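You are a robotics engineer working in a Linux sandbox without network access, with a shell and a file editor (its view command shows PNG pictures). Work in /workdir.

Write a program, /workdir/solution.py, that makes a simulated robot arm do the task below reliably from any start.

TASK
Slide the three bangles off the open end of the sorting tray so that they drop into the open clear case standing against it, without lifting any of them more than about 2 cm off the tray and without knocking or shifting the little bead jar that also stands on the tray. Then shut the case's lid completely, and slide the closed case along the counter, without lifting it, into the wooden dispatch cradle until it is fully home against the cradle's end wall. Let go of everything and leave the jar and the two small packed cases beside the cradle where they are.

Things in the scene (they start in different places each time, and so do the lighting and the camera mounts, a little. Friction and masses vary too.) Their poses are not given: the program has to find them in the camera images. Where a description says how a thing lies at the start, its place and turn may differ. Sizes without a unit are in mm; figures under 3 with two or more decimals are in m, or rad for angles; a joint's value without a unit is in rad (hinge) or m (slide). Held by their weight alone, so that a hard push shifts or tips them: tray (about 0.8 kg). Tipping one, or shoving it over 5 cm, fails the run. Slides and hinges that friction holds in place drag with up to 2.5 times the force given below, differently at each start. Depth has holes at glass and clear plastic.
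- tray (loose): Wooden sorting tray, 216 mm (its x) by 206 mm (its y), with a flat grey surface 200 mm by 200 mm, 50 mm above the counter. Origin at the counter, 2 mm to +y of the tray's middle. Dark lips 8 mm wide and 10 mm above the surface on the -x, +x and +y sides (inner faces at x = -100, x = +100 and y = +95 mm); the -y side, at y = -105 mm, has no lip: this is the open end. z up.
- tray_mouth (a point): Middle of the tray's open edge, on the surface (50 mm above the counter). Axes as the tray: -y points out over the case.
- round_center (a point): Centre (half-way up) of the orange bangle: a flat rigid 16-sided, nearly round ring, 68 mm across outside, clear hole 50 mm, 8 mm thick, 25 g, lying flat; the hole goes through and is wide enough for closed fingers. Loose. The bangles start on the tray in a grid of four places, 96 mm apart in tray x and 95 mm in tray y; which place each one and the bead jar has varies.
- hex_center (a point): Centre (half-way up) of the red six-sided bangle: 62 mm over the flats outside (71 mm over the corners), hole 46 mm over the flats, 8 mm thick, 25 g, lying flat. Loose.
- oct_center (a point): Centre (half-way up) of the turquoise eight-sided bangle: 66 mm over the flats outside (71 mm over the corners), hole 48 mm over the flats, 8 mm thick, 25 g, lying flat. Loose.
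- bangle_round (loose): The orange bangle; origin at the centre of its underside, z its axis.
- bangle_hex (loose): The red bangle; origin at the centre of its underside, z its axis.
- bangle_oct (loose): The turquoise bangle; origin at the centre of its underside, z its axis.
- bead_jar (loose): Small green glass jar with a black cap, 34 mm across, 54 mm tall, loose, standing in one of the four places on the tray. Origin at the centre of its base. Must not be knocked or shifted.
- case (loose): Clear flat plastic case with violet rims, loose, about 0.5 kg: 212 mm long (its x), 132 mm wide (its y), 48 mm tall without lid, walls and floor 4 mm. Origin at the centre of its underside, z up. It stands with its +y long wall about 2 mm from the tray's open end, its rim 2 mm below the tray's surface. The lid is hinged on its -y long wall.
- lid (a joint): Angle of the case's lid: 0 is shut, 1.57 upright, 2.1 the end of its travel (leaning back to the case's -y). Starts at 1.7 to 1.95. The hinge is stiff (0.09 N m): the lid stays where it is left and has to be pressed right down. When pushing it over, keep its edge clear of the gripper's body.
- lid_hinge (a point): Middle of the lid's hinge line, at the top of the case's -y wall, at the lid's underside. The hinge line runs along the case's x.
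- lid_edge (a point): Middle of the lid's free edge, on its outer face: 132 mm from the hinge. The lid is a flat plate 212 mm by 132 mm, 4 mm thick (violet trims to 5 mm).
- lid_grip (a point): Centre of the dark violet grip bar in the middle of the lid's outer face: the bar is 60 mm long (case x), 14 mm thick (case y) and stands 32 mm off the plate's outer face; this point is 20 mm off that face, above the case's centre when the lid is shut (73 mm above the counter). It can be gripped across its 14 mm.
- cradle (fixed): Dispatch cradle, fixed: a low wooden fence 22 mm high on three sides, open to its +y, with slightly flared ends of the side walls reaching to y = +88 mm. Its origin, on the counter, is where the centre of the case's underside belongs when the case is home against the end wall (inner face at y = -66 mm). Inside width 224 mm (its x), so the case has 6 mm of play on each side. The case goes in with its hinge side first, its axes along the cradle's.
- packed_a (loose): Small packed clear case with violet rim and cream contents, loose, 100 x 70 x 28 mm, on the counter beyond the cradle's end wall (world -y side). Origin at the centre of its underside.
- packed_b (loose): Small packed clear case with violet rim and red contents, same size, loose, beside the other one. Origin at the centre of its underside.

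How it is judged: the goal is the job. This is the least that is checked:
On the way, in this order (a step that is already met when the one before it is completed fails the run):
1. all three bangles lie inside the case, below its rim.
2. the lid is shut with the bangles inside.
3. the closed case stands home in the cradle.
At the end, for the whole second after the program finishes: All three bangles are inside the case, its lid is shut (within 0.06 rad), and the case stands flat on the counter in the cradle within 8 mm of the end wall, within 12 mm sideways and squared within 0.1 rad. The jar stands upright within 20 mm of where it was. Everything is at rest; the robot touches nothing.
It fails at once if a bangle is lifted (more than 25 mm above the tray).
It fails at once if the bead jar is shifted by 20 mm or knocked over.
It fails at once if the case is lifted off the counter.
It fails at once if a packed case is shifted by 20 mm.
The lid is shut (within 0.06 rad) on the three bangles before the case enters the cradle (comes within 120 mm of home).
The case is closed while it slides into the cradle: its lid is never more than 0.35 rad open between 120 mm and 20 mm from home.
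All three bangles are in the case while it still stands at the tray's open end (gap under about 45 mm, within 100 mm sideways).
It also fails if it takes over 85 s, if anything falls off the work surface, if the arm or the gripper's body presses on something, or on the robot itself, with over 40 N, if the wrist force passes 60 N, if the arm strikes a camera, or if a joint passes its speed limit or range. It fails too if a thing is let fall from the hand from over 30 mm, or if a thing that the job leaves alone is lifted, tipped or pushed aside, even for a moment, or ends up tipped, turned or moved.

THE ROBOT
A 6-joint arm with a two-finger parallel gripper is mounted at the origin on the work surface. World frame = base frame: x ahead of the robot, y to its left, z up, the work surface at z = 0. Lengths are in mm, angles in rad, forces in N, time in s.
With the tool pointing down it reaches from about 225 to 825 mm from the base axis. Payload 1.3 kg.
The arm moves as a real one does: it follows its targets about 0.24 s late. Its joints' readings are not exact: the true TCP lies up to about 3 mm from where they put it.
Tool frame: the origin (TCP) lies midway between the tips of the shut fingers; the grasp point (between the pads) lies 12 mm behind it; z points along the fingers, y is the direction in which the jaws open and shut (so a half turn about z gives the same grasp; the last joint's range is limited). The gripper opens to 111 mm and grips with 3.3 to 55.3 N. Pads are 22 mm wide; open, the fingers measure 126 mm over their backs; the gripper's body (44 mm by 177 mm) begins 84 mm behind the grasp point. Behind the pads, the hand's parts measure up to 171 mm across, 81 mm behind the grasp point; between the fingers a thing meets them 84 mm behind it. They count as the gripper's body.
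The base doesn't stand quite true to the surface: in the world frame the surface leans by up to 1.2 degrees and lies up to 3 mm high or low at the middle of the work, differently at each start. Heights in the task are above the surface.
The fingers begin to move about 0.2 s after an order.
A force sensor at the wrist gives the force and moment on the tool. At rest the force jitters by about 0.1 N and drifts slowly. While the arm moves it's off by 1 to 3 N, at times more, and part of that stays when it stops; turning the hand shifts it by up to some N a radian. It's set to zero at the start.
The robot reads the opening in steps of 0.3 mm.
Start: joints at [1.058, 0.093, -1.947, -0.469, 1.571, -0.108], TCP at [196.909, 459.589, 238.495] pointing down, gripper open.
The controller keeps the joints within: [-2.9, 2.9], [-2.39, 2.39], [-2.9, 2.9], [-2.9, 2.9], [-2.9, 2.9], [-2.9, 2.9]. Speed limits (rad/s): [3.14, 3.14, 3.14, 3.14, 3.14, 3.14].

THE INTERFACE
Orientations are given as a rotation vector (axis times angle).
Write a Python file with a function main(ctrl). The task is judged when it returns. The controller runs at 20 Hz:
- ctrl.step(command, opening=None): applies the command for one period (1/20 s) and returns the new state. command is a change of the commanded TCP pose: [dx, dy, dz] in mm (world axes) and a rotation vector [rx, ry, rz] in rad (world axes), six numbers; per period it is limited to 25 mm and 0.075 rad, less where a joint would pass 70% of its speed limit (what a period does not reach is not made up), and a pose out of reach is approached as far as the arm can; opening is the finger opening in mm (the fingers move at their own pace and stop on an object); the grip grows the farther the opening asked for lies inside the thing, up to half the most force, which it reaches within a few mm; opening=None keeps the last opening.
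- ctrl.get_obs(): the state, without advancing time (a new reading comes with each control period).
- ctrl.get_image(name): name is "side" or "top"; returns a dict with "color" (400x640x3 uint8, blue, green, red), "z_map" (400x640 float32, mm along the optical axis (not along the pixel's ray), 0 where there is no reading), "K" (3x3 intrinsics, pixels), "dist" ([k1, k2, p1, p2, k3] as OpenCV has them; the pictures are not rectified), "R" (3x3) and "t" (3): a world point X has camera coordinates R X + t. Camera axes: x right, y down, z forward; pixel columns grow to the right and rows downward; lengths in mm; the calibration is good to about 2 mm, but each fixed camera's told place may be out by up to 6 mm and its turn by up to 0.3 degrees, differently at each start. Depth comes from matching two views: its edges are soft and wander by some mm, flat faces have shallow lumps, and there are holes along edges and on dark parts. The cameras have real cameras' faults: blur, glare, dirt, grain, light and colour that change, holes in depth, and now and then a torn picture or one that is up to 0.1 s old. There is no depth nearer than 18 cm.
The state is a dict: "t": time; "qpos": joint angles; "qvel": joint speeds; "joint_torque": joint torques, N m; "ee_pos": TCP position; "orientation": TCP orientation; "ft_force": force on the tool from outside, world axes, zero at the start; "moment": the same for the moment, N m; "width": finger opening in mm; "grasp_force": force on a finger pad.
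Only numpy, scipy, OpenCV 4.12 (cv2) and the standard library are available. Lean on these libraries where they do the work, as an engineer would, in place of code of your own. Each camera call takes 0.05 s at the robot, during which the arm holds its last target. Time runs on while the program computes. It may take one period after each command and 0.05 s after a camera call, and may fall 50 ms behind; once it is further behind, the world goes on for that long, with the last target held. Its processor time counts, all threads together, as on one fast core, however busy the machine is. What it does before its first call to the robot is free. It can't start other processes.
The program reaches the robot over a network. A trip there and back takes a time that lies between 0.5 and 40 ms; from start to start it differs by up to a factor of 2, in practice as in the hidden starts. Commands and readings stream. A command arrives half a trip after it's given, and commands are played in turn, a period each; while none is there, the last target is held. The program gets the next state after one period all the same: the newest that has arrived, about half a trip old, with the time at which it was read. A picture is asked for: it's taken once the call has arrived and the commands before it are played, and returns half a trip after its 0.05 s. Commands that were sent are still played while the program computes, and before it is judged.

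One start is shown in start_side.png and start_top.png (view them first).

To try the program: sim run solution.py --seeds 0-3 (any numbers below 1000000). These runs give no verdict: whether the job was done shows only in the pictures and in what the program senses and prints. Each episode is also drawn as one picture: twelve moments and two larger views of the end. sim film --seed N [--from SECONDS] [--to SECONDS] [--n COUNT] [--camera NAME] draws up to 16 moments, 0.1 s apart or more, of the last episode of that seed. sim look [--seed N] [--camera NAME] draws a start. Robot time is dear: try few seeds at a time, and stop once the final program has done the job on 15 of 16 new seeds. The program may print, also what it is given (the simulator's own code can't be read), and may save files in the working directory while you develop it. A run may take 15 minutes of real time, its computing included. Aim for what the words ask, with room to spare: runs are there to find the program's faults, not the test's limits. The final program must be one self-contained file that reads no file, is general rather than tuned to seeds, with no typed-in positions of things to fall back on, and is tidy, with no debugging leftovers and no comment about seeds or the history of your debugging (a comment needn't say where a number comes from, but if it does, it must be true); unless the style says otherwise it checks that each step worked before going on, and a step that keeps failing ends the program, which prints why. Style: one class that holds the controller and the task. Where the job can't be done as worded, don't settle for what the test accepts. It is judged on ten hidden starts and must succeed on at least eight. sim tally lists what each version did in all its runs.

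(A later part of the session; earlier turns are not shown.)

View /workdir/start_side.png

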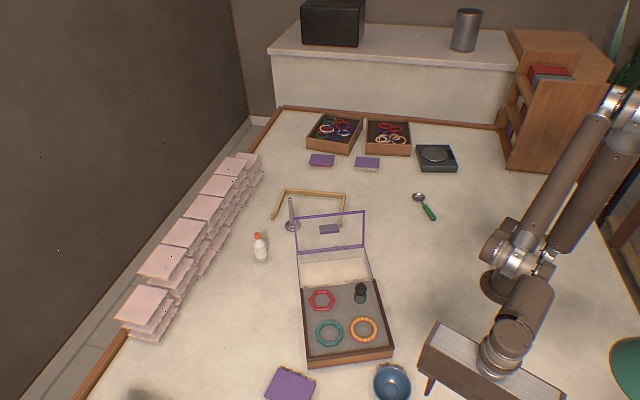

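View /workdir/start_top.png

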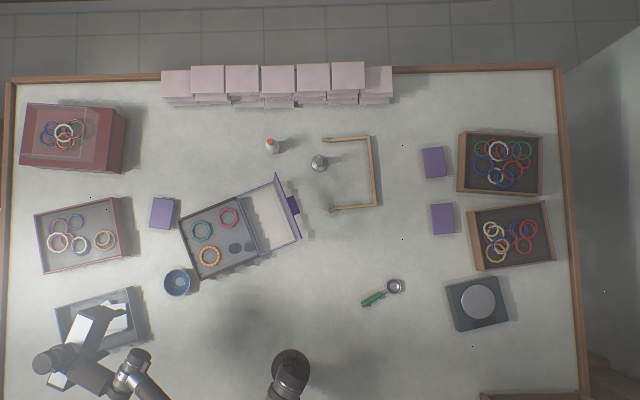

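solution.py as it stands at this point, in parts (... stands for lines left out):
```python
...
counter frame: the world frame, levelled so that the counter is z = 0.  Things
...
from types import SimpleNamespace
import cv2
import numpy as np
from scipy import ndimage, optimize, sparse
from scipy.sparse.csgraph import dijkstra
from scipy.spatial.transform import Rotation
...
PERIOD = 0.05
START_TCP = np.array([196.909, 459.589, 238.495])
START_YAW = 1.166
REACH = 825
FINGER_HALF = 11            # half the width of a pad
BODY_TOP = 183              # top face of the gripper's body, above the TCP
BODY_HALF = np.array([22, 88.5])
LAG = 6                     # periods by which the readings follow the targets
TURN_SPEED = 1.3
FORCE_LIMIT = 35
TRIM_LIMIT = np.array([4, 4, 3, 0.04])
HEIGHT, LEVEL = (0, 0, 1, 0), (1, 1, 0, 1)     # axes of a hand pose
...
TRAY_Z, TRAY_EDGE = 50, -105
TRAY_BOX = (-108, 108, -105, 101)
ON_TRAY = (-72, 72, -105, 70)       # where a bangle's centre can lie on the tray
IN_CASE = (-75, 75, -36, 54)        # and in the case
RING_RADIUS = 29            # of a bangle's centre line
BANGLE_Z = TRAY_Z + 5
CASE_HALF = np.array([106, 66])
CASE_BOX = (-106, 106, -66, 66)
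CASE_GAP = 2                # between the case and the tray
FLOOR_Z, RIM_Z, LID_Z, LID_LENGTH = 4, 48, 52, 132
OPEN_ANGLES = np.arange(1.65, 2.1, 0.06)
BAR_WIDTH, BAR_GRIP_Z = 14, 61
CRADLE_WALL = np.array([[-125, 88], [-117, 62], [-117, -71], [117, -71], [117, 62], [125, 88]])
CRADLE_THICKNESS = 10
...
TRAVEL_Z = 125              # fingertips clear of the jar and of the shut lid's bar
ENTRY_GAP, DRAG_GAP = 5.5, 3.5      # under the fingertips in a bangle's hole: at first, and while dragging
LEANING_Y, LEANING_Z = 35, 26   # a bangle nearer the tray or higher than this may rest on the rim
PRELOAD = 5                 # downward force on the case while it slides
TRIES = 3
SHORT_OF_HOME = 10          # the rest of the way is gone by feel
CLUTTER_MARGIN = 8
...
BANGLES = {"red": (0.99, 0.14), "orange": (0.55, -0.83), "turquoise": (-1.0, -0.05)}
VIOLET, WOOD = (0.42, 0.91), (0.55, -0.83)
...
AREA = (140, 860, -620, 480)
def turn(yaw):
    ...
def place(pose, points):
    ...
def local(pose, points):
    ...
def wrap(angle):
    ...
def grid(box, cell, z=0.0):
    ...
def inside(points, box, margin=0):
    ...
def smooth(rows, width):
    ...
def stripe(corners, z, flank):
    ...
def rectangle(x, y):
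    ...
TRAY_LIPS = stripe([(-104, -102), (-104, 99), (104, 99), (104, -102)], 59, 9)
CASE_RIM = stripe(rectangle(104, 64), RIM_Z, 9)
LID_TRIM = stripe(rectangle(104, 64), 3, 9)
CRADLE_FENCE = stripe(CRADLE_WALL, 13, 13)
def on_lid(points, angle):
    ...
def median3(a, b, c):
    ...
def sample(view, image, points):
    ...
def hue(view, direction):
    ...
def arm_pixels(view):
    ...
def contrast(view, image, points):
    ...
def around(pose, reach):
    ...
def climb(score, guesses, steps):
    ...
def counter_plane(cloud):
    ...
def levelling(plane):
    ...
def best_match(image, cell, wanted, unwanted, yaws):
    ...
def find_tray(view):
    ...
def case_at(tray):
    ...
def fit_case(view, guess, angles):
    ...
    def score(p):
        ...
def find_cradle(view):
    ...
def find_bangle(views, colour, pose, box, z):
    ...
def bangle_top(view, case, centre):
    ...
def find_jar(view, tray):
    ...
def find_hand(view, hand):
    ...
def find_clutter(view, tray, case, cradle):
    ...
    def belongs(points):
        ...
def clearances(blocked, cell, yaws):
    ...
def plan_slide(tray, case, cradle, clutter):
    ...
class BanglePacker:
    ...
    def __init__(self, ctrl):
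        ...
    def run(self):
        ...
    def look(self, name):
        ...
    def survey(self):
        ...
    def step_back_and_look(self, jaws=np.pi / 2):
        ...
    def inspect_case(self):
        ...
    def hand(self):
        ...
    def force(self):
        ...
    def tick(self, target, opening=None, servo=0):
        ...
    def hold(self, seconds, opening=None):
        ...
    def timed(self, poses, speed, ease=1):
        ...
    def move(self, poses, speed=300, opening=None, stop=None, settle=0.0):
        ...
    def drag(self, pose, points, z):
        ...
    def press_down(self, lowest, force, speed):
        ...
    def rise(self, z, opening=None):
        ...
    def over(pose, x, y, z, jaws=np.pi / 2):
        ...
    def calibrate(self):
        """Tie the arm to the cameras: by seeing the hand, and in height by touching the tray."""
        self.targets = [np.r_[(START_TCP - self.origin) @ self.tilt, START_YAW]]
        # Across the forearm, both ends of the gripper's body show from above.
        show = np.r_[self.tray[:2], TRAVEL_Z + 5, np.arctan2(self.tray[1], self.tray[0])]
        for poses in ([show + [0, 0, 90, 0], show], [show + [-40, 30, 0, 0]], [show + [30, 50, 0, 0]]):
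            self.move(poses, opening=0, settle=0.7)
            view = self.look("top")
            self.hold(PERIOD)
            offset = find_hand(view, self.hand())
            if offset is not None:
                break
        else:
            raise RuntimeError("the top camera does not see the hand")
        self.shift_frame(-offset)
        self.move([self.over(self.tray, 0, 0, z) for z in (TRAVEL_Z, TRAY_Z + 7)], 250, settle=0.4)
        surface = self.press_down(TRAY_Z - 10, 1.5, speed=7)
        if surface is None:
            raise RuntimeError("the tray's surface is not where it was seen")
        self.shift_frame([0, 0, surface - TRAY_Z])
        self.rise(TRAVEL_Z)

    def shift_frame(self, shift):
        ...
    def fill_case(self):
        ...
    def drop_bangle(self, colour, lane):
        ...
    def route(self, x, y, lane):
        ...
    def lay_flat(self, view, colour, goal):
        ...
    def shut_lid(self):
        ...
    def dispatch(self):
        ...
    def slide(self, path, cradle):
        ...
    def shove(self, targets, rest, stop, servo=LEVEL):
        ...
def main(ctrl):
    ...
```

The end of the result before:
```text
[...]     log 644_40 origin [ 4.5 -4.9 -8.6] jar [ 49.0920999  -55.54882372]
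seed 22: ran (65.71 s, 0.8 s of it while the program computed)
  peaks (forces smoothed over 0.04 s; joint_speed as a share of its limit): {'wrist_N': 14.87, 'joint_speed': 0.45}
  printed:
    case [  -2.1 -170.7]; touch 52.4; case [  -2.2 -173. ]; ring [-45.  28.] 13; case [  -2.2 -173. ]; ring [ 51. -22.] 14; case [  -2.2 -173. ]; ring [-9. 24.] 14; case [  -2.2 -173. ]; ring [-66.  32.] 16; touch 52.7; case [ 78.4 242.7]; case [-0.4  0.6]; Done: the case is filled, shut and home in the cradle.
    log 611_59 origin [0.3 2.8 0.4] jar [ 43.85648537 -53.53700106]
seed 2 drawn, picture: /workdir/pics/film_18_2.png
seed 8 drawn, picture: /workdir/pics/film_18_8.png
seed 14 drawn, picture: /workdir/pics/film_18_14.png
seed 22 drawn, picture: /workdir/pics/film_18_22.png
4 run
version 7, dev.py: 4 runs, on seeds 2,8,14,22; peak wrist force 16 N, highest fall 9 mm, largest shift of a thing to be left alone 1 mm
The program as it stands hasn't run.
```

```bash
cd /workdir; python3 - <<'E'
import pickle,numpy as np,itertools
for n in('625_22','448_253','644_40','611_59'):
    L,I,S=pickle.load(open(f'data/run_{n}.pkl','rb'))
    for k,g in itertools.groupby(L,key=lambda r:r[-1]):
        g=list(g);z=np.array([r[2][2] for r in g]);F=np.array([r[4] for r in g])
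        if k.endswith('drag'):print(n,k,'z min %.1f, max after 13: %.1f, Fmax %.1f'%(z.min(),z[13:].max(),np.abs(F).max()))
        if k.endswith('shove'):print(n,k,'z %.1f..%.1f Fz %.1f..%.1f Fxy %.1f'%(z.min(),z.max(),F[:,2].min(),F[:,2].max(),np.hypot(*F[:,:2].T).max()))
E
sed -i 's/(TRAVEL_Z, TRAY_Z + 7)\]/(TRAVEL_Z, TRAY_Z + 8)]/' solution.py; cat solution.py; awk 'length>120' solution.py
```

View /workdir/pics/film_18_14.png

```text
625_22 fill_case/drop_bangle/drag z min 49.9, max after 13: 55.2, Fmax 0.6
625_22 fill_case/lay_flat/drag z min 4.2, max after 13: 9.9, Fmax 1.1
625_22 fill_case/drop_bangle/drag z min 49.6, max after 13: 56.1, Fmax 0.8
625_22 fill_case/drop_bangle/drag z min 49.5, max after 13: 55.3, Fmax 5.0
625_22 dispatch/slide/shove z 60.9..62.0 Fz -1.3..11.6 Fxy 7.6
448_253 fill_case/drop_bangle/drag z min 52.1, max after 13: 54.5, Fmax 1.8
448_253 fill_case/lay_flat/drag z min 7.5, max after 13: 9.0, Fmax 1.0
448_253 fill_case/drop_bangle/drag z min 52.3, max after 13: 55.3, Fmax 1.3
448_253 fill_case/drop_bangle/drag z min 50.8, max after 13: 55.8, Fmax 1.5
448_253 dispatch/slide/shove z 60.2..61.2 Fz -3.7..9.8 Fxy 8.8
644_40 fill_case/drop_bangle/drag z min 51.1, max after 13: 55.1, Fmax 1.2
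644_40 fill_case/lay_flat/drag z min 7.5, max after 13: 9.2, Fmax 0.6
644_40 fill_case/drop_bangle/drag z min 49.7, max after 13: 57.6, Fmax 0.9
644_40 fill_case/drop_bangle/drag z min 49.7, max after 13: 56.5, Fmax 1.4
644_40 dispatch/slide/shove z 60.6..62.0 Fz -4.2..9.2 Fxy 8.1
611_59 fill_case/drop_bangle/drag z min 52.3, max after 13: 55.3, Fmax 0.8
611_59 fill_case/lay_flat/drag z min 7.5, max after 13: 9.2, Fmax 0.6
611_59 fill_case/drop_bangle/drag z min 51.6, max after 13: 55.9, Fmax 1.7
611_59 fill_case/drop_bangle/drag z min 49.8, max after 13: 56.3, Fmax 2.0
611_59 dispatch/slide/shove z 60.9..62.4 Fz -2.0..9.6 Fxy 8.4
"""Slide three bangles into a case, shut its lid and slide the case into a cradle.

Lengths are in mm, angles in rad, forces in N.  All geometry is held in the
counter frame: the world frame, levelled so that the counter is z = 0.  Things
have a pose (x, y, yaw); the hand has a pose (x, y, z, yaw) and points down.
"""
from types import SimpleNamespace

import cv2
import numpy as np
from scipy import ndimage, optimize, sparse
from scipy.sparse.csgraph import dijkstra
from scipy.spatial.transform import Rotation

cv2.setNumThreads(1)

# The robot.
PERIOD = 0.05
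START_TCP = np.array([196.909, 459.589, 238.495])
START_YAW = 1.166
REACH = 825
FINGER_HALF = 11            # half the width of a pad
BODY_TOP = 183              # top face of the gripper's body, above the TCP
BODY_HALF = np.array([22, 88.5])
LAG = 6                     # periods by which the readings follow the targets
TURN_SPEED = 1.3
FORCE_LIMIT = 35
TRIM_LIMIT = np.array([4, 4, 3, 0.04])
HEIGHT, LEVEL = (0, 0, 1, 0), (1, 1, 0, 1)     # axes of a hand pose

# The things, each in its own frame.
TRAY_Z, TRAY_EDGE = 50, -105
TRAY_BOX = (-108, 108, -105, 101)
ON_TRAY = (-72, 72, -105, 70)       # where a bangle's centre can lie on the tray
IN_CASE = (-75, 75, -36, 54)        # and in the case
RING_RADIUS = 29            # of a bangle's centre line
BANGLE_Z = TRAY_Z + 5
CASE_HALF = np.array([106, 66])
CASE_BOX = (-106, 106, -66, 66)
CASE_GAP = 2                # between the case and the tray
FLOOR_Z, RIM_Z, LID_Z, LID_LENGTH = 4, 48, 52, 132
OPEN_ANGLES = np.arange(1.65, 2.1, 0.06)
BAR_WIDTH, BAR_GRIP_Z = 14, 61
CRADLE_WALL = np.array([[-125, 88], [-117, 62], [-117, -71], [117, -71], [117, 62], [125, 88]])
CRADLE_THICKNESS = 10

# The motions.
TRAVEL_Z = 125              # fingertips clear of the jar and of the shut lid's bar
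ENTRY_GAP, DRAG_GAP = 5.5, 3.5      # under the fingertips in a bangle's hole: at first, and while dragging
LEANING_Y, LEANING_Z = 35, 26   # a bangle nearer the tray or higher than this may rest on the rim
PRELOAD = 5                 # downward force on the case while it slides
TRIES = 3
SHORT_OF_HOME = 10          # the rest of the way is gone by feel
CLUTTER_MARGIN = 8

# Hues, as directions in the plane (log R/G, log B/G).
BANGLES = {"red": (0.99, 0.14), "orange": (0.55, -0.83), "turquoise": (-1.0, -0.05)}
VIOLET, WOOD = (0.42, 0.91), (0.55, -0.83)

# The patch of counter that is mapped: x from, x to, y from, y to.
AREA = (140, 860, -620, 480)


# ---------------------------------------------------------------- geometry

def turn(yaw):
    return np.array([[np.cos(yaw), -np.sin(yaw)], [np.sin(yaw), np.cos(yaw)]])


def place(pose, points):
    """Points (x, y, ...) given in the frame of a pose, in the counter frame."""
    out = np.array(points, float)
    out[..., :2] = out[..., :2] @ turn(pose[2]).T + pose[:2]
    return out


def local(pose, points):
    """The inverse of place."""
    out = np.array(points, float)
    out[..., :2] = (out[..., :2] - pose[:2]) @ turn(pose[2])
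    return out


def wrap(angle):
    return (angle + np.pi) % (2 * np.pi) - np.pi


def grid(box, cell, z=0.0):
    """Points over a box (x from, x to, y from, y to), indexed [x, y]."""
    x, y = np.meshgrid(np.arange(box[0], box[1] + 1e-6, cell),
                       np.arange(box[2], box[3] + 1e-6, cell), indexing="ij")
    return np.dstack([x, y, np.full_like(x, z)])


def inside(points, box, margin=0):
    x, y = points[..., 0], points[..., 1]
    return (x > box[0] - margin) & (x < box[1] + margin) & (y > box[2] - margin) & (y < box[3] + margin)


def smooth(rows, width):
    """Running mean over an odd number of rows, which keeps the first and the last row."""
    ends = width // 2
    padded = np.concatenate([rows[:1]] * ends + [rows] + [rows[-1:]] * ends)
    return ndimage.uniform_filter1d(padded, width, axis=0, mode="nearest")


def stripe(corners, z, flank):
    """Points along a polyline and along its two flanks, shape (3, n, 3)."""
    parts = []
    for a, b in zip(np.array(corners[:-1], float), np.array(corners[1:], float)):
        length = np.linalg.norm(b - a)
        line = np.linspace(a, b, int(length / 3) + 2)[1:-1]
        side = np.array([a[1] - b[1], b[0] - a[0]]) * flank / length
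        parts.append([line, line + side, line - side])
    flat = np.concatenate(parts, axis=1)
    return np.dstack([flat, np.full(flat.shape[:2], float(z))])


def rectangle(x, y):
    return [(-x, -y), (x, -y), (x, y), (-x, y), (-x, -y)]


TRAY_LIPS = stripe([(-104, -102), (-104, 99), (104, 99), (104, -102)], 59, 9)
CASE_RIM = stripe(rectangle(104, 64), RIM_Z, 9)
LID_TRIM = stripe(rectangle(104, 64), 3, 9)
CRADLE_FENCE = stripe(CRADLE_WALL, 13, 13)


def on_lid(points, angle):
    """Points (x, y, height over the lid's underside) of the lid at an angle, in the case frame."""
    out = np.array(points, float)
    out[..., 1:] = (out[..., 1:] + [CASE_HALF[1], 0]) @ turn(angle).T + [-CASE_HALF[1], RIM_Z]
    return out


# ------------------------------------------------------------------ vision

def median3(a, b, c):
    return np.maximum(np.minimum(a, b), np.minimum(np.maximum(a, b), c))


def sample(view, image, points):
    """Values of an image of the view at points of the counter frame."""
    seen = points.reshape(-1, 3) @ view.R.T + view.t
    xy = seen[:, :2] / seen[:, 2:]
    r2 = (xy ** 2).sum(1, keepdims=True)
    k1, k2, _, _, k3 = view.dist
    uv = xy * (1 + r2 * (k1 + r2 * (k2 + r2 * k3))) * np.diag(view.K)[:2] + view.K[:2, 2]
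    return ndimage.map_coordinates(image, uv.T[::-1], order=1).reshape(points.shape[:-1])


def hue(view, direction):
    """How strongly each pixel shows a hue."""
    along = view.chroma @ np.float32(direction)
    across = view.chroma @ np.float32([-direction[1], direction[0]])
    return np.clip(along - np.maximum(np.abs(across) - 0.08, 0), -0.1, 0.6)


def arm_pixels(view):
    """The pixels of the arm, which alone stands so high, and of the soft depth edge round it."""
    return ndimage.maximum_filter(view.height > 190, 15)


def contrast(view, image, points):
    """By how much a stripe stands out from its flanks."""
    line, left, right = sample(view, image, points)
    return np.mean(line - (left + right) / 2)


def around(pose, reach):
    """Poses on a 4 mm grid about a pose."""
    return [np.r_[point, pose[2]] for point in place(pose, grid((-reach, reach) * 2, 4)[..., :2].reshape(-1, 2))]


def climb(score, guesses, steps):
    """The best parameters near the best of the guesses, and their score."""
    guess = max(guesses, key=score)
    simplex = np.vstack([np.zeros(len(steps)), np.eye(len(steps))])
    best = optimize.minimize(lambda u: -score(guess + u * steps), simplex[0], method="Nelder-Mead",
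                             options=dict(initial_simplex=simplex, xatol=0.03, fatol=1e-3, maxfev=250))
    return guess + best.x * steps, -best.fun


def counter_plane(cloud):
    """Slopes and height (a, b, c) of the counter, z = a x + b y + c, in a cloud of world points."""
    points = cloud[::3, ::3].reshape(-1, 3)
    points = points[inside(points, AREA, -80) & (np.abs(points[:, 2]) < 35)]
    terms = np.c_[points[:, :2], np.ones(len(points))]
    keep = np.ones(len(points), bool)
    for band in (12, 8, 6, 5, 5):
        plane = np.linalg.lstsq(terms[keep], points[keep, 2], rcond=None)[0]
        keep = np.abs(terms @ plane - points[:, 2]) < band
    return plane


def levelling(plane):
    """Rotation and shift that take counter-frame points onto a plane of the world."""
    tilt = Rotation.from_rotvec([plane[1], -plane[0], 0]).as_matrix()
    return tilt, np.array([0, 0, plane[2]])


def best_match(image, cell, wanted, unwanted, yaws):
    """Pose in a map of AREA at which it is highest at the wanted points and lowest at the unwanted."""
    image = cv2.GaussianBlur(np.float32(image), (0, 0), 1)
    points = grid(AREA, cell)[..., :2]
    reachable = np.linalg.norm(points, axis=2) < REACH
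    half = 190 // cell
    matches = []
    for yaw in yaws:
        kernel = np.zeros((2 * half + 1,) * 2, np.float32)
        for part, sign in ((wanted, 1), (unwanted, -1)):
            cells = np.rint(part[..., :2].reshape(-1, 2) @ turn(yaw).T / cell).astype(int) + half
            np.add.at(kernel, tuple(cells.T), sign / len(cells))
        response = cv2.filter2D(image, -1, kernel, borderType=cv2.BORDER_CONSTANT) * reachable
        at = np.unravel_index(response.argmax(), response.shape)
        matches.append((response[at], *points[at], yaw))
    return np.array(max(matches)[1:])


def find_tray(view):
    """The tray is the raised slab of its size that has dark lips, and the case at its open end."""
    cell = 5
    slab = np.abs(sample(view, view.height, grid(AREA, cell, TRAY_Z)) - TRAY_Z - 4) < 16
    rough = best_match(slab, cell, grid((-100, 100, -100, 100), cell), stripe(rectangle(122, 122), 0, 6),
                       np.radians(np.arange(0, 90, 3)))
    darkness, violet = -view.brightness, hue(view, VIOLET)
    fits = []
    for quarter in range(4):
        guess = np.r_[rough[:2], wrap(rough[2] + quarter * np.pi / 2)]
        tray, lips = climb(lambda p: contrast(view, darkness, place(p, TRAY_LIPS)),
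                           around(guess, 16), np.array([4, 4, 0.03]))
        rims = max(contrast(view, violet, place(case, CASE_RIM)) for case in around(case_at(tray), 12))
        fits.append((rims, lips, tray))
    _, lips, tray = max(fits, key=lambda fit: fit[0])
    if lips < 0.1:
        raise RuntimeError("the tray is not to be seen")
    return tray


def case_at(tray):
    """Pose of a case that stands against the tray's open end."""
    return np.r_[place(tray, [0, TRAY_EDGE - CASE_GAP - CASE_HALF[1]]), tray[2]]


def fit_case(view, guess, angles):
    """Pose of the case and angle of its lid, from the violet rims.  A single angle is held fixed."""
    violet = hue(view, VIOLET)

    def score(p):
        return contrast(view, violet, place(p, np.concatenate([CASE_RIM, on_lid(LID_TRIM, p[3])], axis=1)))

    guesses = [np.r_[pose, angle] for pose in around(guess, 12) for angle in angles]
    best, strength = climb(score, guesses, np.array([3, 3, 0.02, 0.04 if len(angles) > 1 else 0]))
    if strength < 0.025:
        raise RuntimeError("the case is not to be seen where it should be")
    return best[:3], best[3]


def find_cradle(view):
    """Match the fence, at every turn, against all that is low and wooden."""
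    cell = 5
    points = grid(AREA, cell, 13)
    wood, height = hue(view, WOOD), sample(view, view.height, points)
    low_wood = np.clip(sample(view, wood, points), 0, 0.25) * (height > 4) * (height < 30)
    rough = best_match(low_wood, cell, CRADLE_FENCE[0], CRADLE_FENCE[1:], np.radians(np.arange(-180, 180, 5)))
    cradle, strength = climb(lambda p: contrast(view, wood, place(p, CRADLE_FENCE)),
                             around(rough, 8), np.array([4, 4, 0.03]))
    if strength < 0.04:
        raise RuntimeError("the cradle is not to be seen")
    return cradle


def find_bangle(views, colour, pose, box, z):
    """Centre of the best ring of a colour within a box of a pose's frame, and its contrast."""
    cell, half = 1.5, 30
    pad = cell * half
    points = grid(np.add(box, [-pad, pad, -pad, pad]), cell, z)
    image = np.mean([sample(v, hue(v, BANGLES[colour]), place(pose, points)) for v in views], axis=0)
    radius = cell * np.hypot(*np.mgrid[-half:half + 1, -half:half + 1])
    band, hole, beyond = (np.exp(-((radius - RING_RADIUS - d) / 3) ** 2) for d in (0, -12, 12))
    kernel = band / band.sum() - (hole / hole.sum() + beyond / beyond.sum()) / 2
    response = cv2.matchTemplate(np.float32(image), np.float32(kernel), cv2.TM_CCORR)
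    at = np.unravel_index(response.argmax(), response.shape)
    return points[half:, half:][at][:2], response[at]


def bangle_top(view, case, centre):
    """Height of the highest part of the bangle that lies about a point of the case."""
    points = local(case, view.cloud[inside(view.cloud, AREA) & ~arm_pixels(view)])
    near = inside(points, CASE_BOX, -13) & (np.linalg.norm(points[:, :2] - centre, axis=1) < RING_RADIUS + 8)
    heights = np.sort(points[near & (points[:, 2] < RIM_Z + 25), 2])
    return heights[-8] if len(heights) >= 8 else 0.0


def find_jar(view, tray):
    """The jar's cap is what stands highest on the tray; its centre in the tray frame."""
    points = local(tray, view.cloud)
    cap = points[inside(points, TRAY_BOX, -12) & (np.abs(points[..., 2] - TRAY_Z - 48) < 14)]
    if len(cap) < 12:
        return None
    return np.median(cap[:, :2], axis=0)


def find_hand(view, hand):
    """Where the camera sees the middle of the gripper body's top, less where the arm has it."""
    pose = hand[[0, 1, 3]]
    points = local(pose, view.cloud) - [0, 0, hand[2] + BODY_TOP]
    face = points[(np.abs(points[..., :2]) < BODY_HALF + 20).all(-1) & (np.abs(points[..., 2]) < 14)]
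    face = face[np.abs(face[:, 1]) > 45]
    if len(face) < 80:
        return None
    face = face[np.abs(face[:, 2] - np.median(face[:, 2])) < 5]
    ends = [face[face[:, 1] * sign > 0] for sign in (-1, 1)]
    if min(map(len, ends)) < 30:
        return None
    across = np.mean([np.percentile(end[:, 0], [5, 95]) for end in ends])
    along = np.array([np.percentile(ends[0][:, 1], 5), np.percentile(ends[1][:, 1], 95)])
    if abs(np.ptp(along) + 4 - 2 * BODY_HALF[1]) > 12:
        return None
    return np.r_[turn(pose[2]) @ [across, along.mean()], np.median(face[:, 2])]


def find_clutter(view, tray, case, cradle):
    """Points (x, y) of all that stands on the counter besides tray, case and cradle."""
< truncated lines 345-478 >
...tray(top)
        self.case, self.lid = fit_case(top, case_at(self.tray), OPEN_ANGLES)
        # The case marks the tray's open end better than the lips do.
        self.tray[:2] = place(self.tray, [0, local(case_at(self.tray), self.case[:2])[1]])
        # The side camera is brought into line with the top one by the bangles that both see.
        seen = np.array([[find_bangle([view], colour, self.tray, ON_TRAY, BANGLE_Z)[0]
                          for colour in BANGLES] for view in views])
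        side.t += side.R[:, :2] @ turn(self.tray[2]) @ np.median(seen[1] - seen[0], axis=0)
        for colour in BANGLES:
            self.bangles[colour], self.vividness[colour] = find_bangle(views, colour, self.tray, ON_TRAY, BANGLE_Z)
            if self.vividness[colour] < 0.06:
                raise RuntimeError(f"the {colour} bangle is not to be seen on the tray")
        self.jar = find_jar(top, self.tray)
        if self.jar is None:
            self.jar = find_jar(side, self.tray)
        if self.jar is None:
            raise RuntimeError("the bead jar is not to be seen on the tray")

    def step_back_and_look(self, jaws=np.pi / 2):
        """The top view, with the hand over the back of the tray."""
        self.move([self.over(self.tray, 0, 65, TRAVEL_Z + 5, jaws)], settle=0.15)
        return self.look("top")

    def inspect_case(self):
        """The top view of the open case, whose pose is brought up to date."""
        view = self.step_back_and_look()
        self.case, _ = fit_case(view, self.case, [self.lid])
        return view

    # Motion.

    def hand(self):
        """The measured pose of the hand."""
        axis = self.tilt.T @ Rotation.from_rotvec(self.obs["orientation"]).apply([1, 0, 0])
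        return np.r_[(self.obs["ee_pos"] - self.origin) @ self.tilt, np.arctan2(axis[1], axis[0])]

    def force(self):
        return np.asarray(self.obs["ft_force"]) @ self.tilt

    def tick(self, target, opening=None, servo=0):
        """Ask for a hand pose for one period; the axes flagged in servo have their error trimmed."""
        self.targets = self.targets[-LAG:] + [target]
        error = self.targets[0] - self.hand()
        error[3] = wrap(error[3])
        self.trim = np.clip(self.trim + 0.08 * np.where(servo, error, -self.trim), -TRIM_LIMIT, TRIM_LIMIT)
        pose = target + self.trim + 0.5 * np.clip(np.multiply(servo, error), -2 * TRIM_LIMIT, 2 * TRIM_LIMIT)
        position = self.tilt @ pose[:3] + self.origin
        rotation = Rotation.from_matrix(self.tilt) * Rotation.from_euler("xz", [np.pi, pose[3]])
        command = np.r_[position - self.sent_position, (rotation * self.sent_rotation.inv()).as_rotvec()]
        self.obs = self.ctrl.step(command, opening)
        self.sent_position, self.sent_rotation = position, rotation
        if np.linalg.norm(self.force()) > FORCE_LIMIT:
            raise RuntimeError("the hand has run into something")

    def hold(self, seconds, opening=None):
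        """Stay at the last target; returns the mean force of the last readings."""
        forces = []
        for _ in range(round(seconds / PERIOD)):
            self.tick(self.targets[-1], opening)
            forces.append(self.force())
        return np.mean(forces[-3:], axis=0)

    def timed(self, poses, speed, ease=1):
        """Targets, one a period, from the last target along the poses.  ease: periods to gather speed."""
        poses = np.vstack([self.targets[-1], poses])
        lengths = np.linalg.norm(np.diff(poses, axis=0) * [1, 1, 1, max(speed / TURN_SPEED, 100)], axis=1)
        along = np.r_[0, np.cumsum(lengths + 1e-9)]
        marks = smooth(np.linspace(0, along[-1], int(along[-1] / (speed * PERIOD)) + 2), ease)
        targets = np.transpose([np.interp(marks, along, column) for column in poses.T])
        return smooth(targets, 7 if speed > 120 else 3)[1:]

    def move(self, poses, speed=300, opening=None, stop=None, settle=0.0):
        """Follow the poses.  Returns False if stop() ended the move early."""
        targets = list(self.timed(poses, speed))
        for target in targets + targets[-1:] * round(settle / PERIOD):
            self.tick(target, opening)
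            if stop is not None and stop():
                return False
        return True

    def drag(self, pose, points, z):
        """Draw the fingers at a height along points of a thing's frame, then lift them.

        The arm dips as it sets off, so it starts gently and sinks to the height on the way.
        """
        targets = self.timed([self.over(pose, x, y, z) for x, y in points], 80, ease=11)
        targets[:, 2] = np.interp(np.arange(len(targets)), [7, 13], [self.targets[-1][2], z])
        for target in targets:
            self.tick(target, servo=HEIGHT)
        self.rise(TRAVEL_Z)

    def press_down(self, lowest, force, speed):
        """Lower the hand until it is resisted, and ease off.  Returns the height of the touch, if any."""
        rest = self.hold(0.15)
        target = self.targets[-1].copy()
        target[2] = lowest
        if self.move([target], speed, stop=lambda: self.force()[2] - rest[2] > force, settle=0.25):
            return None
        touch = self.hand()[2]
        target[2] = touch + 2
        self.tick(target)
        self.hold(0.3)
        return touch

    def rise(self, z, opening=None):
        target = self.targets[-1].copy()
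        target[2] = z
        self.move([target], 220, opening)

    @staticmethod
    def over(pose, x, y, z, jaws=np.pi / 2):
        """A hand pose over a point of a thing; by default the jaws open along the thing's x."""
        return np.r_[place(pose, [x, y, z]), pose[2] + jaws]

    # The steps.

    def calibrate(self):
        """Tie the arm to the cameras: by seeing the hand, and in height by touching the tray."""
        self.targets = [np.r_[(START_TCP - self.origin) @ self.tilt, START_YAW]]
        # Across the forearm, both ends of the gripper's body show from above.
        show = np.r_[self.tray[:2], TRAVEL_Z + 5, np.arctan2(self.tray[1], self.tray[0])]
        for poses in ([show + [0, 0, 90, 0], show], [show + [-40, 30, 0, 0]], [show + [30, 50, 0, 0]]):
            self.move(poses, opening=0, settle=0.7)
            view = self.look("top")
            self.hold(PERIOD)
            offset = find_hand(view, self.hand())
            if offset is not None:
                break
        else:
            raise RuntimeError("the top camera does not see the hand")
        self.shift_frame(-offset)
        self.move([self.over(self.tray, 0, 0, z) for z in (TRAVEL_Z, TRAY_Z + 8)], 250, settle=0.4)
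        surface = self.press_down(TRAY_Z - 10, 1.5, speed=7)
        if surface is None:
            raise RuntimeError("the tray's surface is not where it was seen")
        self.shift_frame([0, 0, surface - TRAY_Z])
        self.rise(TRAVEL_Z)

    def shift_frame(self, shift):
        """Move the counter frame in the arm's world, leaving the hand where it is."""
        self.origin = self.origin + self.tilt @ shift
        self.targets = [target - np.r_[shift, 0] for target in self.targets]

    def fill_case(self):
        """Front row first, so that each bangle has a free way.

        A bangle that lands between two others can stay leaning on the rim, so the
        first is drawn to the back of the case and the others drop side by side.
        """
        free = -np.sign(self.jar[0])        # the side of the tray without the jar
        order = sorted(self.bangles, key=lambda c: (self.bangles[c][1] > 0, -free * self.bangles[c][0]))
        if self.jar[1] < 0:
            lanes, stow = (45 * free, 0, 63 * free), (-68 * free, -24)
        else:
            lanes, stow = (40 * free, -55 * free, 55 * free), (-5 * free, -33)
        for colour, lane, goal in zip(order, lanes, (stow, None, None)):
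            self.lay_flat(self.drop_bangle(colour, lane), colour, goal)

    def drop_bangle(self, colour, lane):
        """Drag a bangle off the tray by its hole.  Returns the top view that shows it in the case."""
        # A bangle on the tray looks much as it did; one that leans in the case looks fainter.
        plain, faint = max(0.6 * self.vividness[colour], 0.08), max(0.18 * self.vividness[colour], 0.035)
        for _ in range(TRIES):
            x, y = self.bangles[colour]
            self.move([self.over(self.tray, x, y, z) for z in (TRAVEL_Z, TRAY_Z + 20)], 250, settle=0.3)
            if self.press_down(TRAY_Z + ENTRY_GAP, 2, speed=30) is None:
                self.drag(self.tray, self.route(x, y, lane), TRAY_Z + DRAG_GAP)
            else:
                self.rise(TRAVEL_Z)
            view = self.inspect_case()
            centre, on_tray = find_bangle([view], colour, self.tray, ON_TRAY, BANGLE_Z)
            if on_tray < plain:
                if find_bangle([view], colour, self.case, IN_CASE, FLOOR_Z + 8)[1] > faint:
                    return view
                centre, on_tray = find_bangle([self.look("side")], colour, self.tray, ON_TRAY, BANGLE_Z)
            if on_tray < plain:
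                raise RuntimeError(f"the {colour} bangle is seen neither in the case nor on the tray")
            self.bangles[colour] = centre
        raise RuntimeError(f"the {colour} bangle will not come off the tray")

    def route(self, x, y, lane):
        """Points of the tray frame that lead a bangle at (x, y) wide of the jar and out over the case.

        The lane is the x, in the case frame, at which it is to drop.
        """
        lane = np.clip(lane + local(self.tray, self.case[:2])[0], -64, 64)
        points = []
        if self.jar[1] < 0:
            column = -np.sign(self.jar[0]) * max(abs(lane), 40)
            if x * self.jar[0] > 0 and y > self.jar[1]:
                points.append((column, y - 5))
            if y > self.jar[1] - 15:
                points.append((column, self.jar[1] - 20))
        return points + [(lane, TRAY_EDGE - 10), (lane, TRAY_EDGE - 65)]

    def lay_flat(self, view, colour, goal):
        """Draw a bangle in the case off the wall if it leans, and towards the goal if there is one."""
        for attempt in range(TRIES + 1):
            (x, y), _ = find_bangle([view], colour, self.case, IN_CASE, FLOOR_Z + 8)
            flat = y < LEANING_Y and bangle_top(view, self.case, (x, y)) < LEANING_Z
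            if flat and (goal is None or np.hypot(x - goal[0], y - goal[1]) < 35):
                return
            if attempt == TRIES:
                raise RuntimeError(f"the {colour} bangle will not lie flat in its place in the case")
            y = min(y, CASE_HALF[1] - FINGER_HALF - 14)
            clear = FLOOR_Z + 24 if flat else RIM_Z + 24
            self.move([self.over(self.case, x, y, z) for z in (TRAVEL_Z, clear)], 220, settle=0.3)
            touch = self.press_down(FLOOR_Z + ENTRY_GAP, 2.5, speed=35)
            self.drag(self.case, [goal or (x, -12)], FLOOR_Z + DRAG_GAP if touch is None else touch + 2)
            view = self.inspect_case()

    def shut_lid(self):
        """Push the lid over from behind, along an arc about its hinge, and press it down."""
        radius = 108        # between the grip bar and the lid's edge
        above = RIM_Z + LID_LENGTH + 28
        arc = [on_lid([0, radius - CASE_HALF[1], 4], angle) for angle in np.linspace(np.pi / 2, 0.1, 25)]
        for _ in range(TRIES):
            behind = on_lid([0, CASE_HALF[1], 5], max(self.lid, np.pi / 2))[1] - FINGER_HALF - 22
            start = self.targets[-1].copy()
            start[2] = above
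            self.move([start] + [self.over(self.case, 0, behind, z) for z in (above, RIM_Z + radius - 6)],
                      260, settle=0.2)
            self.move([self.over(self.case, 0, y - FINGER_HALF, z) for _, y, z in arc], 75, settle=0.2)
            height = self.press_down(LID_Z - 6, 4, speed=12)
            self.rise(TRAVEL_Z)
            if height is not None and height < LID_Z + 3.5:
                return
            self.case, self.lid = fit_case(self.step_back_and_look(), self.case, np.arange(0, 2.1, 0.08))
        raise RuntimeError("the lid will not shut")

    def dispatch(self):
        """Slide the shut case by its grip bar until it is seen to be home in the cradle."""
        view = self.step_back_and_look(jaws=0)
        cradle = find_cradle(view)
        self.case, _ = fit_case(view, self.case, [0.0])
        for _ in range(TRIES):
            path = plan_slide(self.tray, self.case, cradle, find_clutter(view, self.tray, self.case, cradle))
            if path is None:
                raise RuntimeError("the case is filled and shut, but it has no way into the cradle "
                                   "without moving a thing that is to be left alone")
            left_at = self.slide(path, cradle)
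            view = self.step_back_and_look(jaws=0)
            self.case, _ = fit_case(view, left_at, [0.0])
            x, y = local(cradle, self.case[:2])
            if abs(x) < 9 and y < 4 and abs(wrap(self.case[2] - cradle[2])) < 0.07:
                return
        raise RuntimeError("the case will not go home in the cradle")

    def slide(self, path, cradle):
        """Grip the bar, follow the path, feel for the end wall and let go.  Returns the case's last pose."""
        self.move([self.over(self.case, 0, 0, z, jaws=0) for z in (TRAVEL_Z, BAR_GRIP_Z)], 250, 45, settle=0.8)
        rest = self.hold(0.15)
        self.hold(0.6, opening=0)
        if abs(self.obs["width"] - BAR_WIDTH) < 3:
            self.sink = 0.5
            poses = np.insert(path, 2, BAR_GRIP_Z, axis=1)
            if self.shove([poses[0]] * 12 + list(self.timed(poses, 42)), rest, lambda load: np.hypot(*load) > 16):
                outward = turn(cradle[2])[:, 1]
                friction = (self.force() - rest)[:2] @ outward
                beyond = np.r_[place(cradle, [0, -14]), poses[-1, 2:]]
                self.shove(np.linspace(poses[-1], beyond, 34), rest, lambda load: load @ outward > friction + 4, servo=0)
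            self.tick(self.hand())
            self.hold(0.2)
        left_at = self.hand()[[0, 1, 3]]
        self.hold(0.5, opening=45)
        self.rise(TRAVEL_Z)
        return left_at

    def shove(self, targets, rest, stop, servo=LEVEL):
        """Follow targets, keeping the case pressed on the counter.  False if stop(level load) ended it."""
        for target in targets:
            load = self.force() - rest
            if stop(load[:2]):
                return False
            self.sink = np.clip(self.sink + 0.05 * (PRELOAD - load[2]), -4, 5)
            self.tick(target - [0, 0, self.sink, 0], servo=servo)
        return True


def main(ctrl):
    try:
        BanglePacker(ctrl).run()
        print("Done: the case is filled, shut and home in the cradle.")
    except RuntimeError as reason:
        print(f"Stopped: {reason}.")
                self.shove(np.linspace(poses[-1], beyond, 34), rest, lambda load: load @ outward > friction + 4, servo=0)
```

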